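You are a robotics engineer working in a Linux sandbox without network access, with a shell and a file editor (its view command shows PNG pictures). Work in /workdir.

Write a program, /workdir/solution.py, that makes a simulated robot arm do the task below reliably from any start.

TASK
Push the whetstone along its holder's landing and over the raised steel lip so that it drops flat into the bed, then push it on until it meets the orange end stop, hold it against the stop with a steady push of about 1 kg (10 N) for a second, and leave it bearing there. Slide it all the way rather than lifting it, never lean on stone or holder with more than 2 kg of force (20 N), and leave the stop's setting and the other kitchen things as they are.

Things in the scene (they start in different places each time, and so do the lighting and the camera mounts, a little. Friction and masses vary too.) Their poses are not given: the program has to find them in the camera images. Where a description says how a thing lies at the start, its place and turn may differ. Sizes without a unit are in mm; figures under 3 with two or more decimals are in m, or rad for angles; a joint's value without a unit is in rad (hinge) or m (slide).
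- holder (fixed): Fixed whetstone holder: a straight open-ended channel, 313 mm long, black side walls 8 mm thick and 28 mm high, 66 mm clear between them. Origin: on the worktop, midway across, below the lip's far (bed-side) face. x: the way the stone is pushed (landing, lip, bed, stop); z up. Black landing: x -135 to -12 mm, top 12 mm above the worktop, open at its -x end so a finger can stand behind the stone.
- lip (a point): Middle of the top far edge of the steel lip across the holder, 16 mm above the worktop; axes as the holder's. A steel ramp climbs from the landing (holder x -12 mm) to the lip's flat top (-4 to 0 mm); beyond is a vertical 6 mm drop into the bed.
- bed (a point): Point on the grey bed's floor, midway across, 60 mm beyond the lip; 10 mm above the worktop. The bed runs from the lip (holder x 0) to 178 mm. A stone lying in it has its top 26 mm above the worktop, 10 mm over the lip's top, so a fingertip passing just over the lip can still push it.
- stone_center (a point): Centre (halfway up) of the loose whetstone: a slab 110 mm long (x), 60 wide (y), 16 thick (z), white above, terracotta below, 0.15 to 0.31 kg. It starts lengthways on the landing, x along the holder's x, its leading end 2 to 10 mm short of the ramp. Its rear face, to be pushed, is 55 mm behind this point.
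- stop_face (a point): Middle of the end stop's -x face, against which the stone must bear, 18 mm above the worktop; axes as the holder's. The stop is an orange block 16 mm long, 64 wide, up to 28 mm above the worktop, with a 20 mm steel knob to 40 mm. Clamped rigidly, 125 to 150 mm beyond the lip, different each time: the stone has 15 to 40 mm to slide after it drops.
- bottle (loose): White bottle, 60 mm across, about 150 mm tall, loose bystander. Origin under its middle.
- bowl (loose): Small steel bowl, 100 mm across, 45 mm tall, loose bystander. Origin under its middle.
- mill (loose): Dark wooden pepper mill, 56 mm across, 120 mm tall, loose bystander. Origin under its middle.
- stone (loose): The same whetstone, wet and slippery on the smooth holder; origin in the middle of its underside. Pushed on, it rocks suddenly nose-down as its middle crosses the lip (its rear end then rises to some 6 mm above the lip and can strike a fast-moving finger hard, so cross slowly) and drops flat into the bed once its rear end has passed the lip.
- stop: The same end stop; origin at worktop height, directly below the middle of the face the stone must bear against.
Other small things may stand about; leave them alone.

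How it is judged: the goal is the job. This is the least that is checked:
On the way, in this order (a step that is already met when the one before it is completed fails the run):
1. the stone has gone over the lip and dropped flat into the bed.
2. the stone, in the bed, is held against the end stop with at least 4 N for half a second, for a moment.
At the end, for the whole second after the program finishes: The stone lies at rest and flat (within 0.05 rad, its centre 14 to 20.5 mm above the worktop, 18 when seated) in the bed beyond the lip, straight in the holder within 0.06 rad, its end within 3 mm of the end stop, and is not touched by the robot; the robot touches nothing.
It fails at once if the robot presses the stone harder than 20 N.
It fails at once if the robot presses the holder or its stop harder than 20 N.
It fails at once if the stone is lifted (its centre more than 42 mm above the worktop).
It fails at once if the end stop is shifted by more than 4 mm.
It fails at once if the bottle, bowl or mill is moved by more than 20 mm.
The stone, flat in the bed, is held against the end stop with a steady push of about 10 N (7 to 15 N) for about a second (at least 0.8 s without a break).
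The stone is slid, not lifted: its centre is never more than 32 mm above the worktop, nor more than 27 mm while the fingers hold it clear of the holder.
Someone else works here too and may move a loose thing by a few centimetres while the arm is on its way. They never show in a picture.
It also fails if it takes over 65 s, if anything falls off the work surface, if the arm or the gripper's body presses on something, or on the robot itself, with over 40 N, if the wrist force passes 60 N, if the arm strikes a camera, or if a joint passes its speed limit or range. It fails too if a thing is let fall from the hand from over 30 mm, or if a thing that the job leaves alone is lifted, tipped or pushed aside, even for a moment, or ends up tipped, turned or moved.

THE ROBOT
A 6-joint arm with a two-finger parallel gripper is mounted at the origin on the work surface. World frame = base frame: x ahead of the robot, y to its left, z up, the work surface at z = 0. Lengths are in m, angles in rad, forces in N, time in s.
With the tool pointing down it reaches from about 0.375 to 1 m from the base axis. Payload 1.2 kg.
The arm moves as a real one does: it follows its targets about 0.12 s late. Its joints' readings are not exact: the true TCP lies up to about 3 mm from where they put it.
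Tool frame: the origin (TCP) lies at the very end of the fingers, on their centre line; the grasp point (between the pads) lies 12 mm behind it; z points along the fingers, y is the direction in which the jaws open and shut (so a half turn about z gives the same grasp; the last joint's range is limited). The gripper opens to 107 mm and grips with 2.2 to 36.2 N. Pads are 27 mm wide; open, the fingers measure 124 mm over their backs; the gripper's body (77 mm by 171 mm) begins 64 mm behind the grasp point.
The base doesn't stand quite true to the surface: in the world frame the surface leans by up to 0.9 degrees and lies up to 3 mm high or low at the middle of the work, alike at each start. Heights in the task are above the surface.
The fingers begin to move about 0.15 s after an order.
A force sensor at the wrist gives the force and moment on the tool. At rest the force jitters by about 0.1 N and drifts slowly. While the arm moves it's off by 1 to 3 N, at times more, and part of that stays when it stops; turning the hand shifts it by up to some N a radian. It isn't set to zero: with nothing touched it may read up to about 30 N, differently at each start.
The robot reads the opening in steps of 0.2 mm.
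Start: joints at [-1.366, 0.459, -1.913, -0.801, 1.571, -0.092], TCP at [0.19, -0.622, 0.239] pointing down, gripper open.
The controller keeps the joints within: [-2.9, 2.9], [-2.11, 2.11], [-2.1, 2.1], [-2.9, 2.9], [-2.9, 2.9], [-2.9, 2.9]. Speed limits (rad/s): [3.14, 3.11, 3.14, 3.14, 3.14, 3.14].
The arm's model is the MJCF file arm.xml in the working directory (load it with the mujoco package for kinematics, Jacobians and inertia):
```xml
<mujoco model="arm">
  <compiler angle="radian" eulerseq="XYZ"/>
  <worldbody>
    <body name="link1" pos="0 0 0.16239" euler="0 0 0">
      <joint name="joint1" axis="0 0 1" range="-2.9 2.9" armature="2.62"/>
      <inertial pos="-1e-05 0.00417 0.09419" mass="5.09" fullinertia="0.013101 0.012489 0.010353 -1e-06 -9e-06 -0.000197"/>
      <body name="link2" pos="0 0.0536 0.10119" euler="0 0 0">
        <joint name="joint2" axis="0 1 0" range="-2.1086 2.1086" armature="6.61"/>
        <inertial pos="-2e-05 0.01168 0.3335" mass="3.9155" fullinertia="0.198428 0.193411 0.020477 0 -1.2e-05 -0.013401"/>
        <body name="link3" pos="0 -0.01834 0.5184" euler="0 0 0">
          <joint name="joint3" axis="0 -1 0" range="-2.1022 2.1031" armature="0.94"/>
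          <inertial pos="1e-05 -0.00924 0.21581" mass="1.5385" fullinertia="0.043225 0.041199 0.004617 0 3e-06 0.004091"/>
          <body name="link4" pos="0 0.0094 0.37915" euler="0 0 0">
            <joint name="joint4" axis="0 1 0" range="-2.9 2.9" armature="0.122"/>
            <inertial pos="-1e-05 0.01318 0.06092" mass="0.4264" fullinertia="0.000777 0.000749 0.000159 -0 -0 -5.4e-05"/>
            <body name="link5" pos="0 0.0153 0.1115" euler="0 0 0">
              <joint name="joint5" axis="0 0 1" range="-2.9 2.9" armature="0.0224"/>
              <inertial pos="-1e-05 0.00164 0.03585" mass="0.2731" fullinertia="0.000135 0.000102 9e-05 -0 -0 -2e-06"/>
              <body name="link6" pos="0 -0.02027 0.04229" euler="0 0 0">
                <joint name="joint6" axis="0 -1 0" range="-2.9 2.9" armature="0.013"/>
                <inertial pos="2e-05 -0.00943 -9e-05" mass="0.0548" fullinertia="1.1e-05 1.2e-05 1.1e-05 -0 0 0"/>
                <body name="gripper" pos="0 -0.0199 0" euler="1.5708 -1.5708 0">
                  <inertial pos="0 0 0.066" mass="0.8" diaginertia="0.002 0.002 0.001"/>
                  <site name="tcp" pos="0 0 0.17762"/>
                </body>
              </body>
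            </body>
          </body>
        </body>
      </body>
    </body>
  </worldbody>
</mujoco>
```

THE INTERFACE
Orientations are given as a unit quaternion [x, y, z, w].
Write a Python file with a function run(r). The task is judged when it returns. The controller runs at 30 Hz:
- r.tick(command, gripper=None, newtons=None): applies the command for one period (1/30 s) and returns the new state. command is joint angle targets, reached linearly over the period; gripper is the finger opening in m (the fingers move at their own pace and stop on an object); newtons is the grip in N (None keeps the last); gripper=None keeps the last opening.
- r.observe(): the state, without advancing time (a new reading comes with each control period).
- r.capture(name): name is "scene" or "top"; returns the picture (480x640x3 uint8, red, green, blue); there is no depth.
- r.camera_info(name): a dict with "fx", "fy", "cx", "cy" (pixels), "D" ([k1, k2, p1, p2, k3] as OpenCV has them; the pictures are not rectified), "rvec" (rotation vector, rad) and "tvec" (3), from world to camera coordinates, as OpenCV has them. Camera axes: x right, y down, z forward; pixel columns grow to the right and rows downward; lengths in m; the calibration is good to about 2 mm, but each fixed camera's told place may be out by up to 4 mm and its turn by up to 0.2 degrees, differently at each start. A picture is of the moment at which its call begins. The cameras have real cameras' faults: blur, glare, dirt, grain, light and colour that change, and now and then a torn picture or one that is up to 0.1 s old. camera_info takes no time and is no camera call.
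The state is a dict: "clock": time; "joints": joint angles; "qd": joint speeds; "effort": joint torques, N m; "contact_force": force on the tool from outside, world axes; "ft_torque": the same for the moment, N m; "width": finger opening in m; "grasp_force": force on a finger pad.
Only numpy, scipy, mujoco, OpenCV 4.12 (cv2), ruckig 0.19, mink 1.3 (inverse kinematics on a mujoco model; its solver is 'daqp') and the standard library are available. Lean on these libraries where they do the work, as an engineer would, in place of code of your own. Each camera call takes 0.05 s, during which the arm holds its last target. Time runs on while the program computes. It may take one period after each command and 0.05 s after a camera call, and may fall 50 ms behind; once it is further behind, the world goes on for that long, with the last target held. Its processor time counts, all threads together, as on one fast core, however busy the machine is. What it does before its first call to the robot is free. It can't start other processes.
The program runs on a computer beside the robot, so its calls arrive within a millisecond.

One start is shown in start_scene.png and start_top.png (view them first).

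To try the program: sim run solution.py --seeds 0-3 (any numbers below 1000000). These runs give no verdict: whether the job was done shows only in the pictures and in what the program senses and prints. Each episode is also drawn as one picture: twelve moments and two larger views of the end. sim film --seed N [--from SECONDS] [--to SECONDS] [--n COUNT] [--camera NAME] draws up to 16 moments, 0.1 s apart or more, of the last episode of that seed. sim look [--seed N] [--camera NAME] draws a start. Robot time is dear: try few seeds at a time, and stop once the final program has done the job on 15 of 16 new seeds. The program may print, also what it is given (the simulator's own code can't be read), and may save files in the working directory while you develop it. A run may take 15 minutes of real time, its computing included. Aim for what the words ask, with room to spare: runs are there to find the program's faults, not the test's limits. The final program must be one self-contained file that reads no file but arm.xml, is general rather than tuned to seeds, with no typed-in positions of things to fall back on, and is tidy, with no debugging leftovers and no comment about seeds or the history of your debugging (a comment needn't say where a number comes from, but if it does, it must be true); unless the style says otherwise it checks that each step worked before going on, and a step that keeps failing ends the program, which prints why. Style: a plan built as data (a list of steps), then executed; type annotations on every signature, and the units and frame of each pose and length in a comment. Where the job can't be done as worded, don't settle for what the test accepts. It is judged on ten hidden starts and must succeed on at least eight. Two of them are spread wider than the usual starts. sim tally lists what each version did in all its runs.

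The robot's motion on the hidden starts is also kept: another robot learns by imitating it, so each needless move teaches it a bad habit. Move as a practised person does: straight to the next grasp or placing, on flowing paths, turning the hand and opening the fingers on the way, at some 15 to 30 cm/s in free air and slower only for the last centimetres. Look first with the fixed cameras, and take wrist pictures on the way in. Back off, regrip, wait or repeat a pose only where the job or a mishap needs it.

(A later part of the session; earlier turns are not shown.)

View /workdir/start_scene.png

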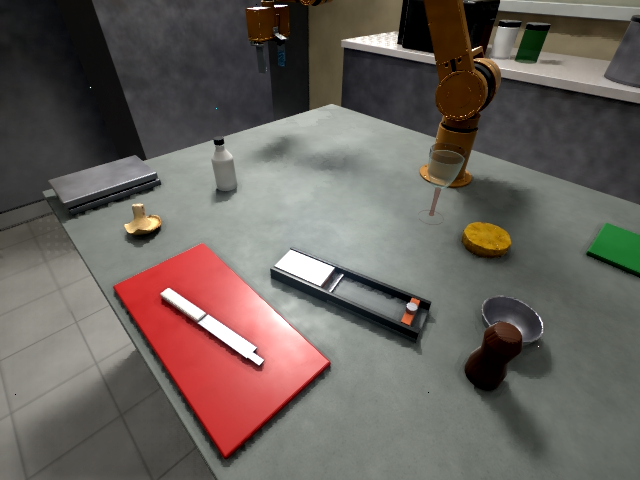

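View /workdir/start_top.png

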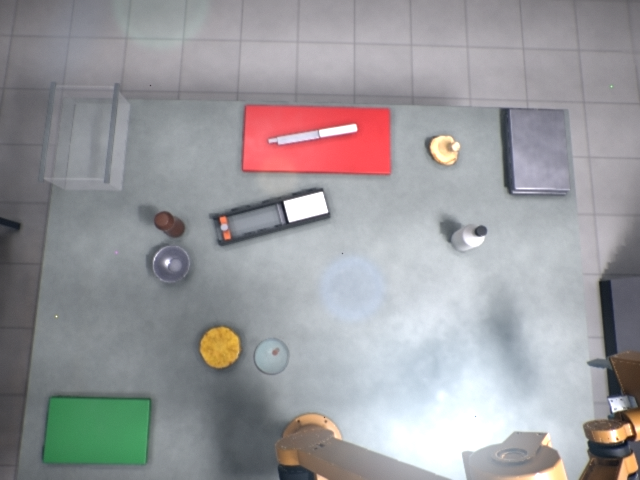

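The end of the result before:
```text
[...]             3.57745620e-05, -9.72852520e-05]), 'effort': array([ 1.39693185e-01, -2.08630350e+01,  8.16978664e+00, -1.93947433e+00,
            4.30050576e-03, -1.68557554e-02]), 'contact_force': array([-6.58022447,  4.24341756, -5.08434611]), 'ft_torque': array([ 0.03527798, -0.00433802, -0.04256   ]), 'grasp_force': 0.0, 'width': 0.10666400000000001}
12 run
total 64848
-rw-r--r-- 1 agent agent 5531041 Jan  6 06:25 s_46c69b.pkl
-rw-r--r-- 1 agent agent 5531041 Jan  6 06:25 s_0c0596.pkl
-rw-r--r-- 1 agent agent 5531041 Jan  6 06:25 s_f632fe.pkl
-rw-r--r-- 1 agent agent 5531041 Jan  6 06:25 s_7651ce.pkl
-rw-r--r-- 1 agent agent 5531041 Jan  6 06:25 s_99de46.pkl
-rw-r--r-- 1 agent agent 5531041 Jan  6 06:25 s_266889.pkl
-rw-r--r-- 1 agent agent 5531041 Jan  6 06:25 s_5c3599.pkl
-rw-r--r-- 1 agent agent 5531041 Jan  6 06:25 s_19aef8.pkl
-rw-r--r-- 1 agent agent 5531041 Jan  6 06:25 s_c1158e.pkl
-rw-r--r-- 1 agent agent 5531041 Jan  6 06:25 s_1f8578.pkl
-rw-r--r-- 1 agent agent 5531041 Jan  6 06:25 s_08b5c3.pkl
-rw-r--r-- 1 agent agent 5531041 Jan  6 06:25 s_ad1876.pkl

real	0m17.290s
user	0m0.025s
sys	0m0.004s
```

```bash
cd /workdir; cat > v.py <<'E'
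import pickle,glob,cv2,numpy as np
fs=sorted(glob.glob('data/s_*.pkl'))
T=[];S=[];F=[]
for f in fs:
    d=pickle.load(open(f,'rb'))
    T.append(cv2.resize(d['img']['top'][0][150:320,190:420],None,fx=2,fy=2,interpolation=cv2.INTER_CUBIC))
    S.append(cv2.resize(d['img']['scene'][0][185:355,220:450],None,fx=2,fy=2,interpolation=cv2.INTER_CUBIC))
    F.append(cv2.resize(d['img']['top'][0],(460,340),interpolation=cv2.INTER_AREA))
    for c in ('scene','top'):
        i=d['info'][c];R=cv2.Rodrigues(i['rvec'])[0];print(c,(-R.T@i['tvec']).round(3),end=' ')
    print()
for n,L in(('T',T),('S',S),('F',F)):
    cv2.imwrite(f'pics/{n}.png',np.vstack([np.hstack(L[i:i+4]) for i in(0,4,8)])[...,::-1])
E
python v.py
```

View /workdir/pics/T.png

View /workdir/pics/S.png

View /workdir/pics/F.png

```text
scene [0.936 0.427 0.509] top [0.378 0.008 1.206] 
scene [0.952 0.428 0.512] top [0.352 0.034 1.199] 
scene [0.927 0.404 0.487] top [0.34  0.007 1.18 ] 
scene [0.941 0.429 0.498] top [0.351 0.015 1.2  ] 
scene [0.949 0.438 0.511] top [0.343 0.003 1.201] 
scene [0.951 0.412 0.513] top [0.366 0.017 1.201] 
scene [0.938 0.41  0.511] top [0.352 0.028 1.188] 
scene [0.933 0.423 0.524] top [0.358 0.006 1.174] 
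scene [0.934 0.416 0.517] top [0.38  0.002 1.189] 
scene [0.928 0.439 0.511] top [0.35  0.008 1.206] 
scene [0.964 0.421 0.486] top [0.374 0.026 1.191] 
scene [0.934 0.401 0.488] top [0.343 0.016 1.197]
```

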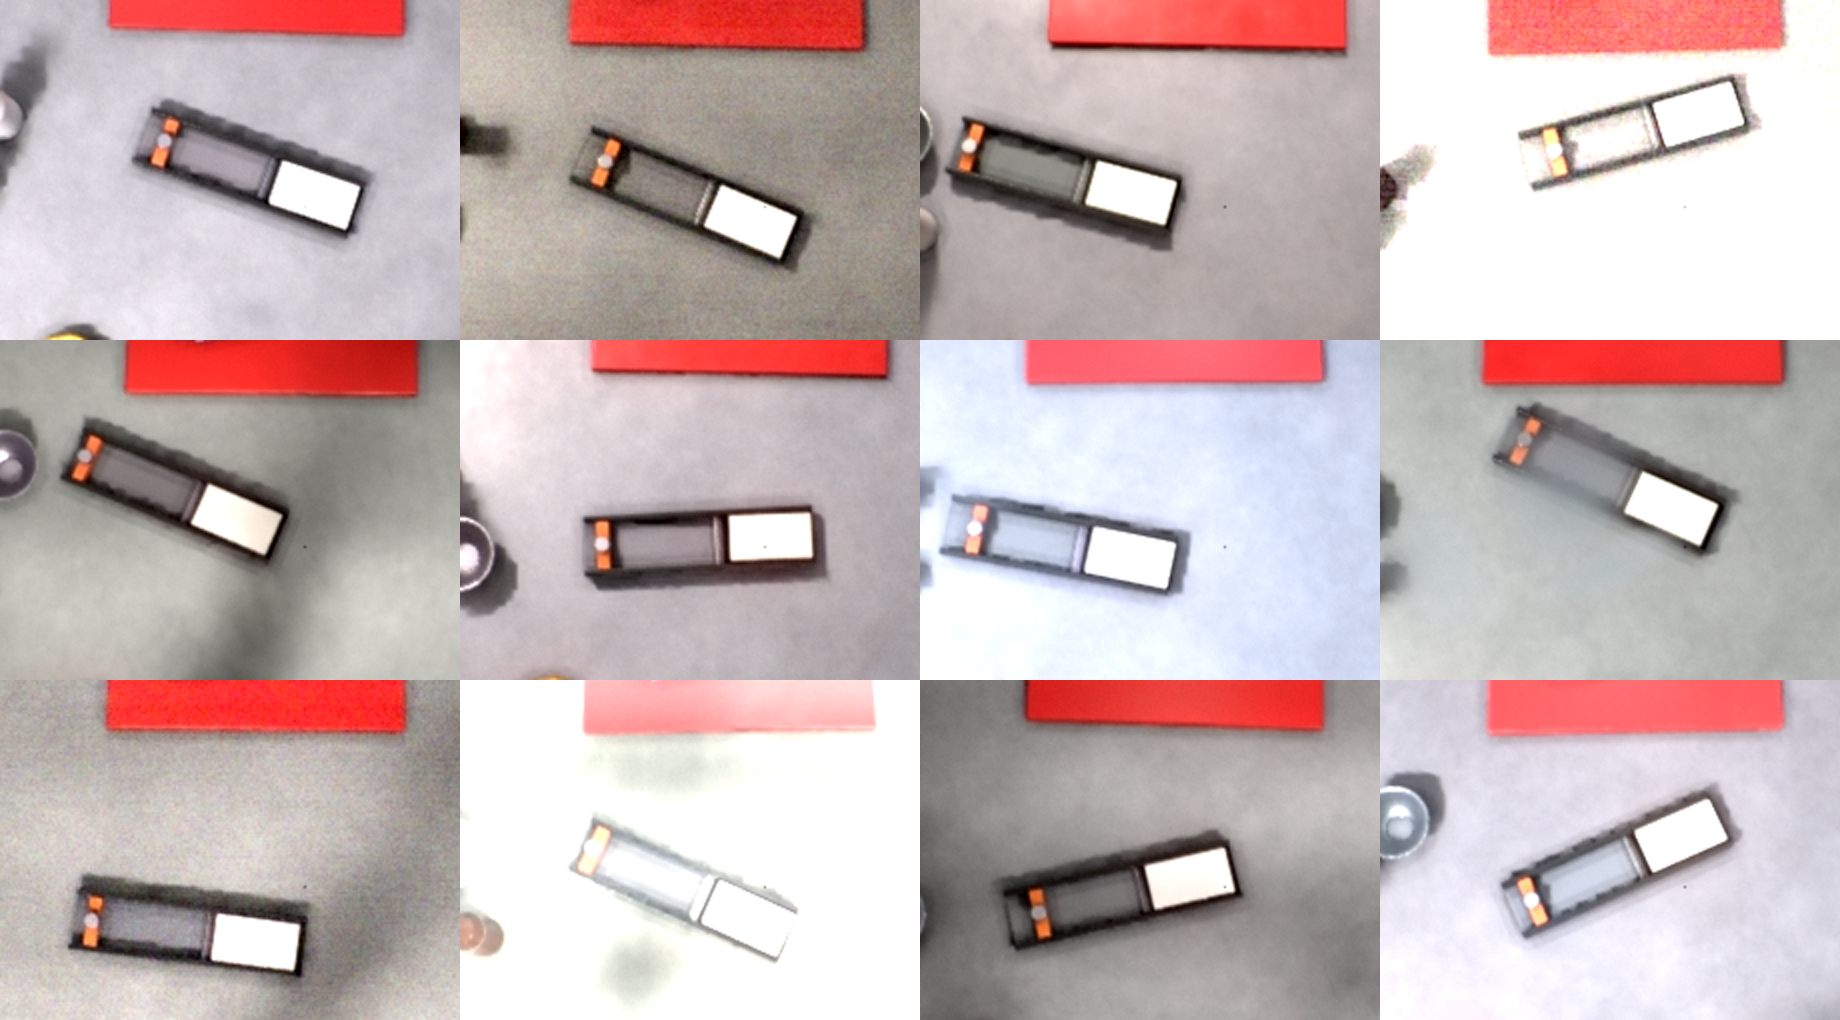

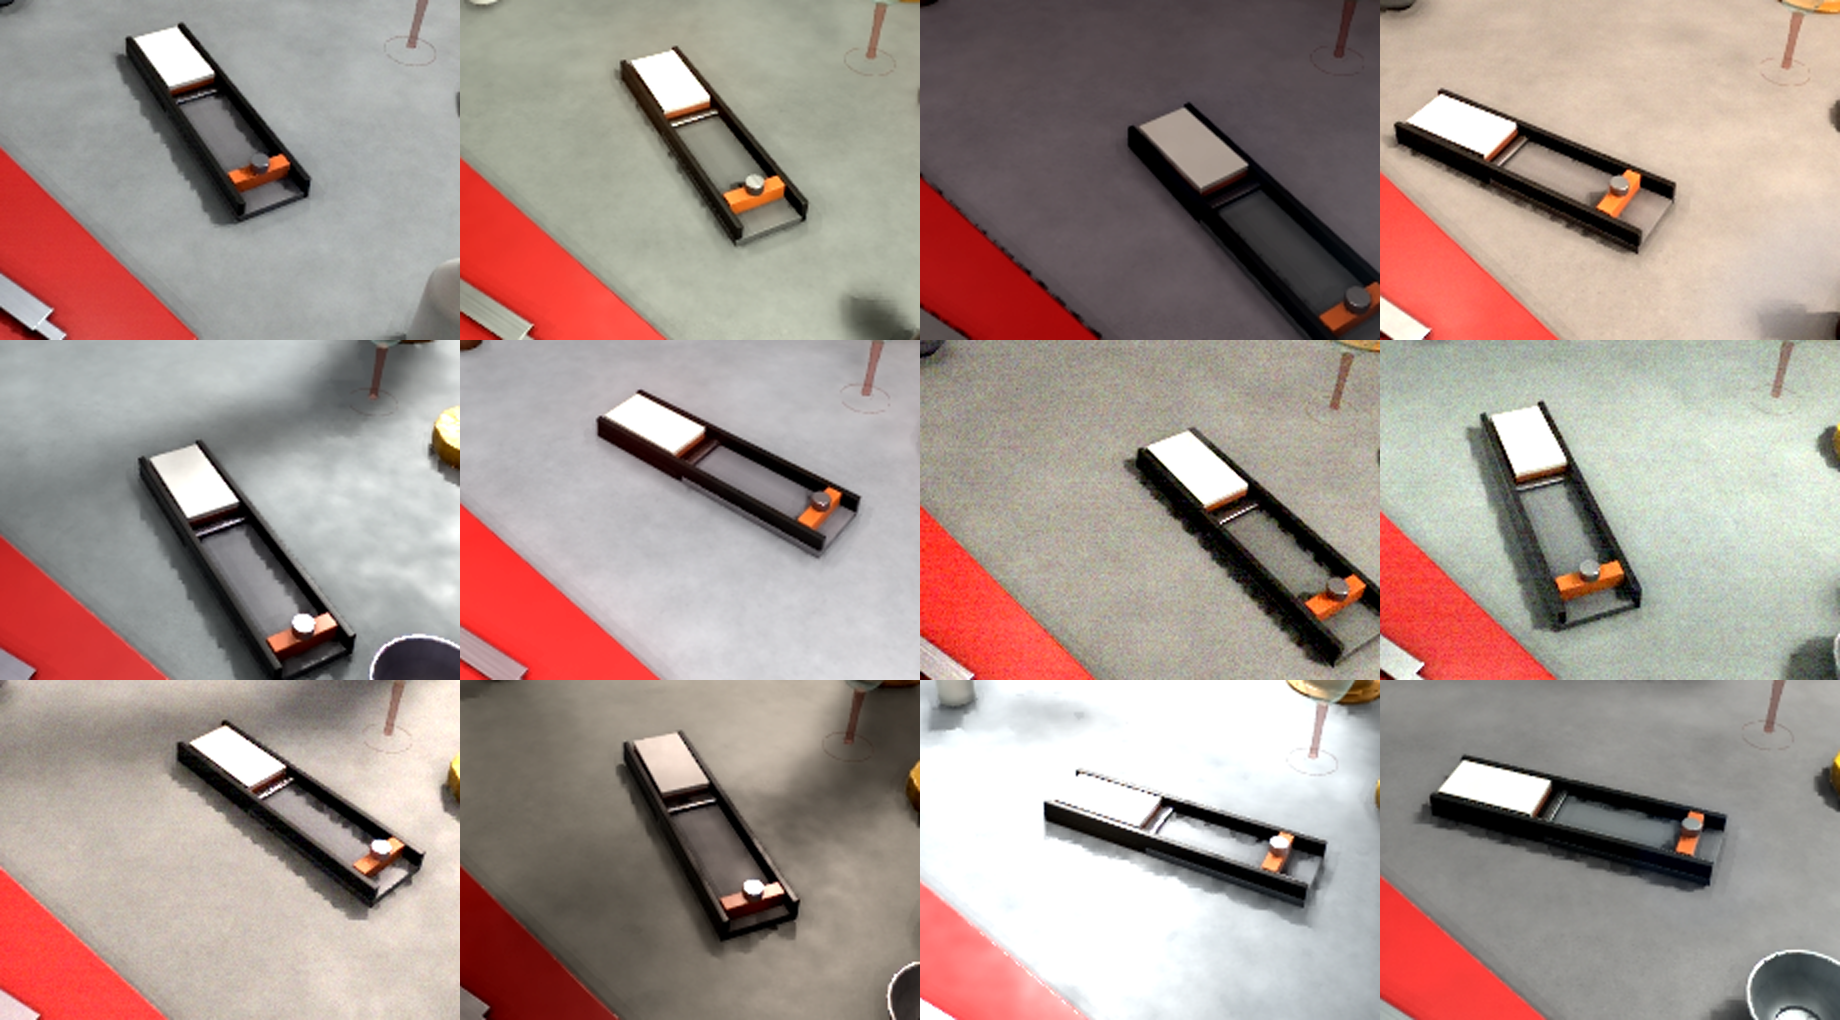

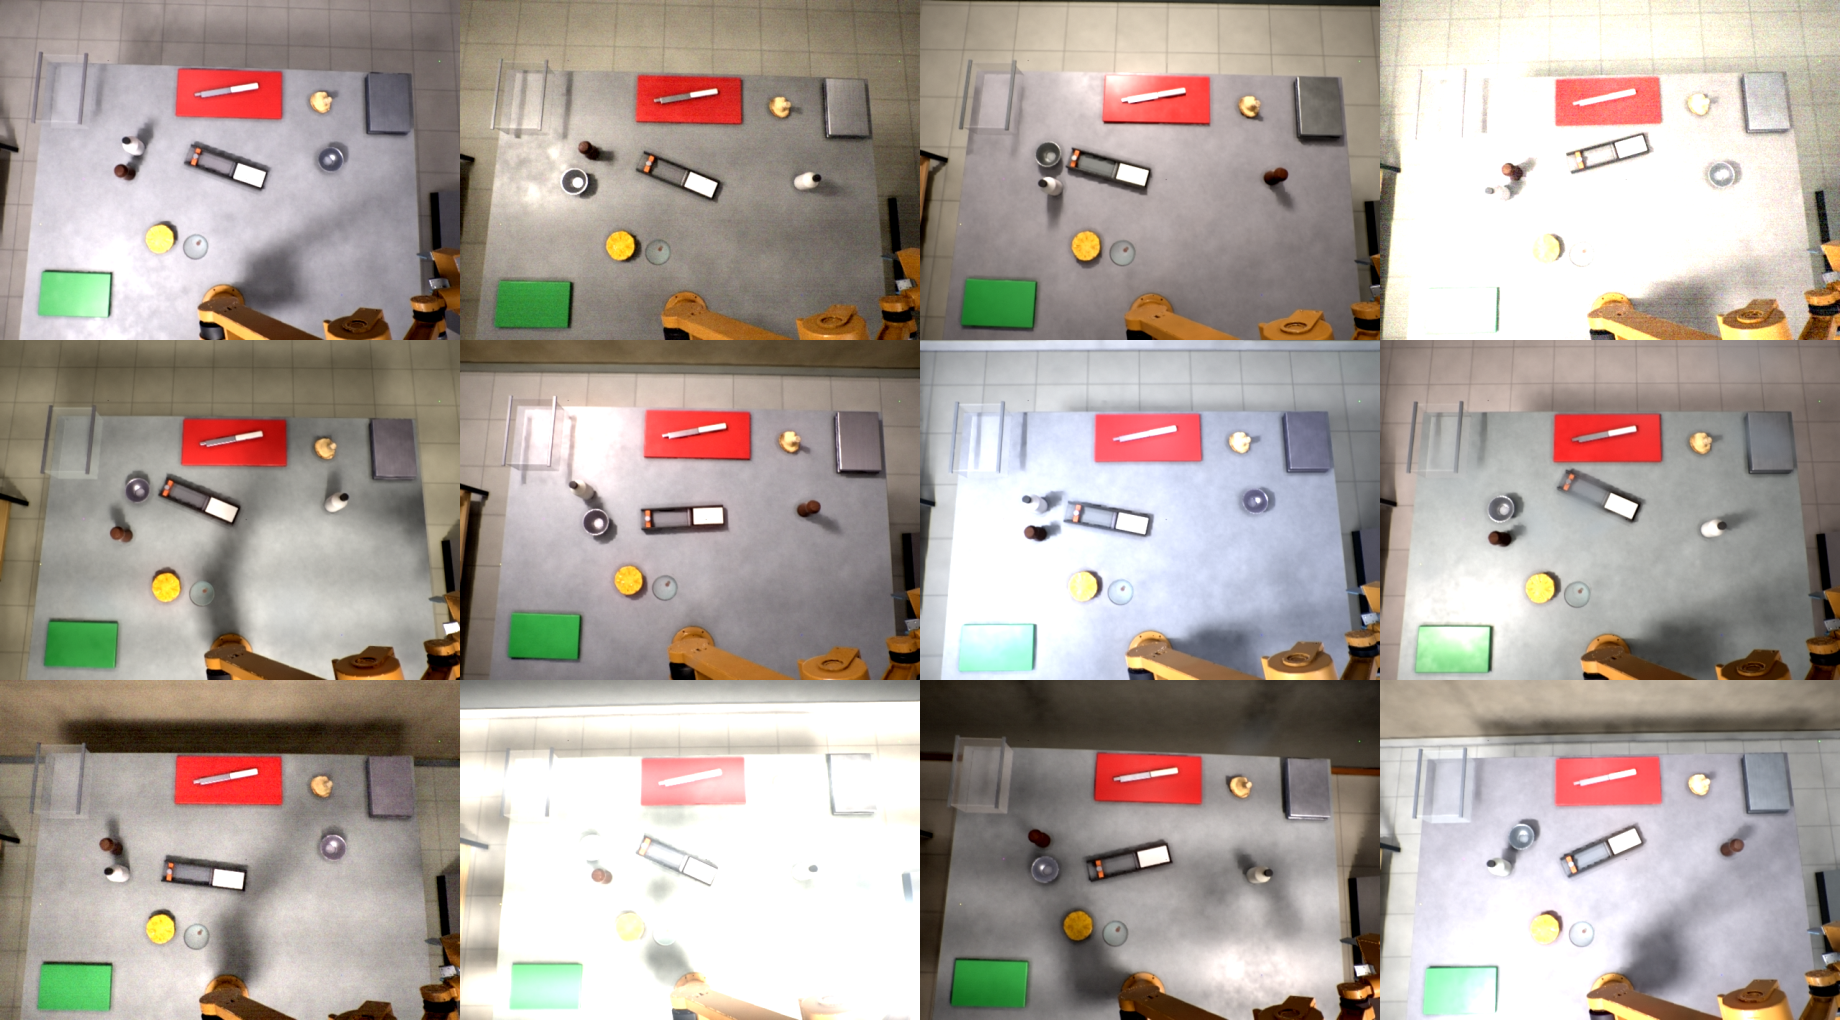

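```bash
cd /workdir; cat > vis.py <<'E'
from __future__ import annotations

from dataclasses import dataclass, replace
from typing import Any, Callable, Iterator

import cv2
import mink
import mujoco
import numpy as np
import ruckig
from scipy.interpolate import BSpline
from scipy.optimize import least_squares
from scipy.spatial.transform import Rotation

Array = np.ndarray

# ---------------------------------------------------------------------------
# Sizes from the task. All in m, holder frame (origin on the worktop below the
# lip's far face, x along the push, z up).
# ---------------------------------------------------------------------------
HOLDER_REAR, HOLDER_FRONT = -0.135, 0.178
CHANNEL_HALF, OUTER_HALF, WALL_TOP = 0.033, 0.041, 0.028
RAMP_START, LANDING_TOP, LIP_TOP, BED_TOP = -0.012, 0.012, 0.016, 0.010
STONE_LENGTH, STONE_HALF_WIDTH, STONE_THICKNESS = 0.110, 0.030, 0.016
STOP_LENGTH, STOP_HALF_WIDTH, STOP_RANGE = 0.016, 0.032, (0.125, 0.150)
KNOB_RADIUS, KNOB_TOP = 0.010, 0.040
STONE_START_REAR = RAMP_START - 0.006 - STONE_LENGTH  # middle of its stated range


class StepFailed(Exception):
    """A step did not work; the message says why."""


# ---------------------------------------------------------------------------
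# Vision
# ---------------------------------------------------------------------------
@dataclass(frozen=True)
class Layout:
    """Where the holder and the things in it are."""

    x: float  # holder origin, m, world frame
    y: float
    yaw: float  # holder x axis about world z, rad
    stop: float = sum(STOP_RANGE) / 2  # the stop's face, m, holder x
    stone_rear: float = STONE_START_REAR  # the stone's rear face, m, holder x
    stone_side: float = 0.0  # the stone's centre line, m, holder y

    def rotation(self) -> Array:
        """Rotation from the holder frame to the world frame."""
        c, s = np.cos(self.yaw), np.sin(self.yaw)
        return np.array([[c, -s, 0.0], [s, c, 0.0], [0.0, 0.0, 1.0]])

    def to_world(self, points: Any) -> Array:
        """Points (m) from the holder frame to the world frame."""
        return np.asarray(points) @ self.rotation().T + [self.x, self.y, 0.0]

    def to_holder(self, points: Any) -> Array:
        """Points (m) from the world frame to the holder frame."""
        return (np.asarray(points) - [self.x, self.y, 0.0]) @ self.rotation()


class Camera:
    """A fixed camera's calibration."""

    def __init__(self, info: dict[str, Any]) -> None:
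        self.matrix = np.array([[info["fx"], 0, info["cx"]], [0, info["fy"], info["cy"]], [0, 0, 1.0]])
        self.distortion = np.asarray(info["D"], float)
        self.rvec = np.asarray(info["rvec"], float)
        self.tvec = np.asarray(info["tvec"], float)
        self.rotation = cv2.Rodrigues(self.rvec)[0]  # world to camera
        self.position = -self.rotation.T @ self.tvec  # m, world frame

    def project(self, points: Array) -> Array:
        """Points (m, world frame) to pixels."""
        return cv2.projectPoints(points, self.rvec, self.tvec, self.matrix, self.distortion)[0][:, 0]

    def plan_view(self, picture: Array, corner: Array, shape: tuple[int, int], cell: float) -> Array:
        """The picture laid on the plane of the wall tops: columns along world x and rows
        along world y, `cell` m apart, starting at `corner` (m, world x and y)."""
        to_camera = np.column_stack([self.rotation[:, :2] * cell, self.rotation @ [*corner, WALL_TOP] + self.tvec])
        maps = cv2.initUndistortRectifyMap(
            self.matrix, self.distortion, np.linalg.inv(to_camera), np.eye(3), shape, cv2.CV_32FC1)
        return cv2.remap(picture, *maps, cv2.INTER_LINEAR, borderMode=cv2.BORDER_REPLICATE)


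def box(xs: tuple[float, float], ys: tuple[float, float], zs: tuple[float, float]) -> Array:
    """The eight corners of a box (m, holder frame)."""
    return np.array([[x, y, z] for x in xs for y in ys for z in zs])


def search_holder(camera: Camera, picture: Array, count: int) -> list[Layout]:
    """The `count` best rough places for the holder within the arm's reach, at any turn."""
    cell, corner, shape = 0.005, np.array([0.10, -0.70]), (200, 280)  # m; m, world; cells
    grey = cv2.cvtColor(picture, cv2.COLOR_RGB2GRAY).astype(np.float32)
    plan = camera.plan_view(cv2.GaussianBlur(grey, (0, 0), 0.7), corner, shape, cell)
    plan -= cv2.GaussianBlur(plan, (0, 0), 3.0)
    plan /= np.sqrt(cv2.GaussianBlur(plan**2, (0, 0), 6.0)) + 6.0  # evens out the contrast

    half = 38  # cells from the template's middle to its edge
    gx, gy = np.meshgrid(*[np.arange(-5 * half - 2, 5 * half + 3) * cell / 5] * 2)  # m, holder frame
    length = (gx > HOLDER_REAR) & (gx < HOLDER_FRONT) & (abs(gy) < OUTER_HALF)
    template = np.where(length & ((abs(gy) > CHANNEL_HALF) | (gx < 0)), -1.0, 0.0)
    template[(abs(gx - STONE_START_REAR - STONE_LENGTH / 2) < STONE_LENGTH / 2) & (abs(gy) < STONE_HALF_WIDTH)] = 0.6
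    template = cv2.resize(template.astype(np.float32), (2 * half + 1,) * 2, interpolation=cv2.INTER_AREA)
    template = cv2.GaussianBlur(template, (0, 0), 0.8)
    template -= cv2.GaussianBlur(template, (0, 0), 3.0)

    found = []
    for degrees in range(0, 360, 4):
        turned = cv2.warpAffine(template, cv2.getRotationMatrix2D((half, half), -degrees, 1), template.shape)
        _, score, _, cell_index = cv2.minMaxLoc(cv2.matchTemplate(plan, turned, cv2.TM_CCORR))
        x, y = corner + (np.array(cell_index) + half) * cell
        found.append((score, Layout(x, y, np.radians(degrees))))
    best: list[Layout] = []
    for _, place in sorted(found, key=lambda item: -item[0]):
        if all(np.hypot(place.x - b.x, place.y - b.y) > 0.03 or np.cos(place.yaw - b.yaw) < 0.95 for b in best):
            best.append(place)
    return best[:count]


class Match:
    """Compares the holder's part of one picture with drawings of the holder.

    A drawing holds each material's share of each pixel. The materials' colours are
    fitted to the picture every time, so exposure and tint do not matter.
    """

    BLACK, WHITE, ORANGE, GREY = (tuple(255 * row) for row in np.eye(4))
    OVERSAMPLE = 3

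    def __init__(self, camera: Camera, picture: Array, near: Layout) -> None:
        self.camera = camera
        bounds = box((HOLDER_REAR - 0.05, HOLDER_FRONT + 0.02), (-0.06, 0.06), (0.0, KNOB_TOP))
        outline = camera.project(near.to_world(bounds))
        self.origin = np.clip(outline.min(0), 0, np.array(picture.shape[1::-1]) - 8).astype(int)  # pixels
        end = np.maximum(outline.max(0).astype(int), self.origin + 8)
        patch = picture[self.origin[1]:end[1], self.origin[0]:end[0]]
        self.shape = patch.shape[:2]
        mask = np.zeros(self.shape, np.uint8)
        cv2.fillConvexPoly(mask, cv2.convexHull((outline - self.origin).astype(np.int32)), 1)
        self.inside = np.flatnonzero(mask)
        self.seen = self._detail(patch, 0.7)

    def _detail(self, image: Array, blur: float) -> Array:
        """The compared pixels, without grain and without broad light and shade."""
        image = cv2.GaussianBlur(image.astype(np.float32), (0, 0), blur)
        image -= cv2.blur(image, (15, 15))
        return image.reshape(-1, image.shape[2])[self.inside].astype(float)

    def _solids(self, layout: Layout) -> list[tuple[Array, tuple[float, ...]]]:
        """Convex parts (corners in m, holder frame) and their materials, far to near."""
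        eye = layout.to_holder(self.camera.position)
        channel, length = (-CHANNEL_HALF, CHANNEL_HALF), (HOLDER_REAR, HOLDER_FRONT)
        walls = {side: (box(length, (side * CHANNEL_HALF, side * OUTER_HALF), (0, WALL_TOP)), self.BLACK)
                 for side in (-1, 1)}
        floor = BED_TOP if layout.stone_rear > 0 else LANDING_TOP
        top = floor + STONE_THICKNESS
        stone = box((layout.stone_rear, layout.stone_rear + STONE_LENGTH),
                    (layout.stone_side - STONE_HALF_WIDTH, layout.stone_side + STONE_HALF_WIDTH), (top - 0.005, top))
        stop = box((layout.stop, layout.stop + STOP_LENGTH), (-STOP_HALF_WIDTH, STOP_HALF_WIDTH), (BED_TOP, WALL_TOP))
        knob = np.array([[layout.stop + STOP_LENGTH / 2 + KNOB_RADIUS * np.cos(a), KNOB_RADIUS * np.sin(a), z]
                         for a in np.arange(8) * np.pi / 4 for z in (WALL_TOP, KNOB_TOP)])
        return [(box((HOLDER_REAR, 0), channel, (0, LANDING_TOP)), self.BLACK),
                (box((RAMP_START, HOLDER_FRONT), channel, (BED_TOP, BED_TOP)), self.GREY),
                *[wall for side, wall in walls.items() if side * eye[1] < CHANNEL_HALF],
                (stone, self.WHITE), (stop, self.ORANGE),
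                *[wall for side, wall in walls.items() if side * eye[1] >= CHANNEL_HALF],
                (knob, (0, 0, 0, 0))]

    def _draw(self, layout: Layout) -> Array:
        solids = self._solids(layout)
        pixels = self.camera.project(layout.to_world(np.vstack([corners for corners, _ in solids])))
        fine = np.rint(((pixels - self.origin + 0.5) * self.OVERSAMPLE - 0.5) * 16).astype(np.int32)
        canvas = np.zeros((self.shape[0] * self.OVERSAMPLE, self.shape[1] * self.OVERSAMPLE, 4), np.uint8)
        first = 0
        for corners, material in solids:
            cv2.fillConvexPoly(canvas, cv2.convexHull(fine[first:first + len(corners)]), material, shift=4)
            first += len(corners)
        return cv2.resize(canvas, self.shape[::-1], interpolation=cv2.INTER_AREA)

    def residual(self, layout: Layout) -> Array:
        drawn = self._detail(self._draw(layout), 1.0)
        colours = np.linalg.solve(drawn.T @ drawn + np.eye(4), drawn.T @ self.seen)
        return (self.seen - drawn @ colours).ravel()

    def score(self, layout: Layout) -> float:
        """The share (0 to 1) of the picture's detail that the layout explains."""
        return float(1 - np.sum(self.residual(layout) ** 2) / (np.sum(self.seen**2) + 1))

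    def scan(self, layout: Layout, name: str, values: Any) -> Layout:
        """The layout with the best of `values` for its field `name`."""
        return max((replace(layout, **{name: float(v)}) for v in values), key=self.score)

    def refine(self, layout: Layout, names: tuple[str, ...]) -> Layout:
        """The best layout nearby, changing only the fields `names`."""
        start = np.array([getattr(layout, name) for name in names])
        unit = np.array([0.008 if name == "yaw" else 0.001 for name in names])  # rad or m

        def at(offset: Array) -> Layout:
            return replace(layout, **dict(zip(names, start + offset * unit)))

        def jacobian(offset: Array) -> Array:
            return np.column_stack([self.residual(at(offset + d)) - self.residual(at(offset - d))
                                    for d in np.eye(len(names))]) / 2

        return at(least_squares(lambda offset: self.residual(at(offset)), np.zeros(len(names)), jacobian,
                                method="lm", x_scale=1.0, ftol=2e-3, max_nfev=8).x)
E
cat > t.py <<'E'
import pickle,glob,time,sys
from vis import *
cv2.setNumThreads(1)
out={'top':[],'scene':[]}
for f in sorted(glob.glob('data/s_*.pkl')):
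    d=pickle.load(open(f,'rb'))
    cams={c:Camera(d['info'][c]) for c in d['info']}
    t=time.process_time()
    cand=search_holder(cams['top'],d['img']['top'][0],3)
    t1=time.process_time()-t
    print(f,'%.2f'%t1,[(round(Match(cams['top'],d['img']['top'][0],c).score(c),2),round(Match(cams['scene'],d['img']['scene'][0],c).score(c),2)) for c in cand])
    L=cand[0]
    for c in('top','scene'):
        t=time.process_time()
        m=Match(cams[c],d['img'][c][0],L)
        L=m.refine(L,('x','y','yaw'))
        if c=='top': L=m.scan(L,'stop',np.linspace(*STOP_RANGE,6))
        L=m.refine(L,('x','y','yaw','stop','stone_rear','stone_side'))
        print('   ',c,'%.2f s'%(time.process_time()-t),np.round([L.x*1e3,L.y*1e3,np.degrees(L.yaw),L.stop*1e3,L.stone_rear*1e3,L.stone_side*1e3],1),round(m.score(L),2))
        im=cv2.resize(d['img'][c][0],None,fx=3,fy=3,interpolation=cv2.INTER_CUBIC)
        for P,_ in m._solids(L)[2:]:
            cv2.polylines(im,[cv2.convexHull(((cams[c].project(L.to_world(P))+.5)*3-.5).round().astype(np.int32))],True,(0,255,0),1)
        u,v=(cams[c].project(L.to_world([[0.03,0,0.02]]))[0]*3).astype(int)
        out[c].append(im[v-170:v+170,u-230:u+230])
for c,L in out.items(): cv2.imwrite(f'pics/{c}.png',np.vstack([np.hstack(L[i:i+4]) for i in(0,4,8)])[...,::-1])
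E
OMP_NUM_THREADS=1 python t.py
```

```text
data/s_08b5c3.pkl 0.06 [(0.62, 0.53), (0.3, 0.06), (0.66, 0.58)]
    top 0.08 s [ 521.6  -19.5   71.7  139.8 -125.6    1.5] 0.74
    scene 0.06 s [ 520.8  -12.5   71.7  133.9 -131.2    0.6] 0.72
data/s_0c0596.pkl 0.05 [(0.78, 0.41), (0.24, 0.15), (0.63, 0.29)]
    top 0.07 s [ 510.4   18.9   68.7  135.  -128.     0. ] 0.86
    scene 0.09 s [ 505.8   21.7   68.3  131.9 -123.4   -1.3] 0.76
data/s_19aef8.pkl 0.06 [(0.59, 0.64), (0.24, 0.12), (0.58, 0.58)]
    top 0.08 s [ 529.4  152.    76.4  151.3 -126.4   -1.7] 0.69
    scene 0.19 s [ 533.5  157.7   75.6  142.8 -132.6    1.2] 0.79
data/s_1f8578.pkl 0.05 [(0.53, 0.5), (0.43, 0.17), (0.31, 0.09)]
    top 0.09 s [ 6.193e+02 -1.780e+01  1.041e+02  1.292e+02 -1.245e+02  2.000e-01] 0.83
    scene 0.11 s [ 612.7  -13.9  103.6  124.8 -124.7    0.7] 0.7
data/s_266889.pkl 0.05 [(0.72, 0.42), (0.4, 0.09), (0.72, 0.44)]
    top 0.08 s [ 570.2  110.3   67.9  147.1 -127.9    1.7] 0.81
    scene 0.08 s [ 570.4  110.1   67.6  147.1 -130.5    2.6] 0.52
data/s_46c69b.pkl 0.06 [(0.55, 0.47), (0.35, 0.29), (0.72, 0.57)]
    top 0.08 s [ 487.9   27.7   94.2  144.7 -132.2   -3.6] 0.67
    scene 0.09 s [ 4.912e+02  2.970e+01  9.390e+01  1.428e+02 -1.312e+02 -4.000e-01] 0.78
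data/s_5c3599.pkl 0.06 [(0.54, 0.44), (0.34, 0.07), (0.43, 0.39)]
    top 0.08 s [ 493.7  131.5   78.7  135.8 -125.9    1.4] 0.74
    scene 0.13 s [ 494.1  137.3   78.2  125.7 -131.1   -0.8] 0.66
data/s_7651ce.pkl 0.05 [(0.75, 0.05), (0.75, 0.1), (0.11, 0.02)]
    top 0.08 s [ 583.8   10.8   64.9  144.9 -122.3    1.9] 0.81
    scene 0.09 s [ 576.     9.6   65.   138.2 -126.     3.1] 0.61
data/s_99de46.pkl 0.06 [(0.49, 0.47), (0.3, 0.16), (0.17, 0.11)]
    top 0.07 s [ 441.9   62.7   83.1  145.5 -122.8    1.7] 0.67
    scene 0.12 s [ 4.437e+02  6.570e+01  8.220e+01  1.400e+02 -1.266e+02  4.000e-01] 0.62
data/s_ad1876.pkl 0.05 [(0.55, 0.26), (0.49, 0.1), (0.16, 0.03)]
    top 0.09 s [ 488.1   46.7   65.5  147.5 -132.8    1. ] 0.77
    scene 0.09 s [ 491.7   41.9   65.   149.9 -134.3    4.1] 0.42
data/s_c1158e.pkl 0.06 [(0.78, 0.34), (0.32, 0.12), (0.61, 0.09)]
    top 0.08 s [ 495.3   42.5  104.6  127.4 -126.1    1.3] 0.83
    scene 0.11 s [ 500.1   46.   104.6  123.5 -128.5    3.6] 0.53
data/s_f632fe.pkl 0.05 [(0.53, 0.25), (0.21, 0.08), (0.47, 0.16)]
    top 0.08 s [ 542.2   18.7  112.9  121.7 -130.     1.3] 0.75
    scene 0.15 s [ 547.    11.7  112.   133.3 -127.5   -2.4] 0.71
```

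View /workdir/pics/top.png

View /workdir/pics/scene.png

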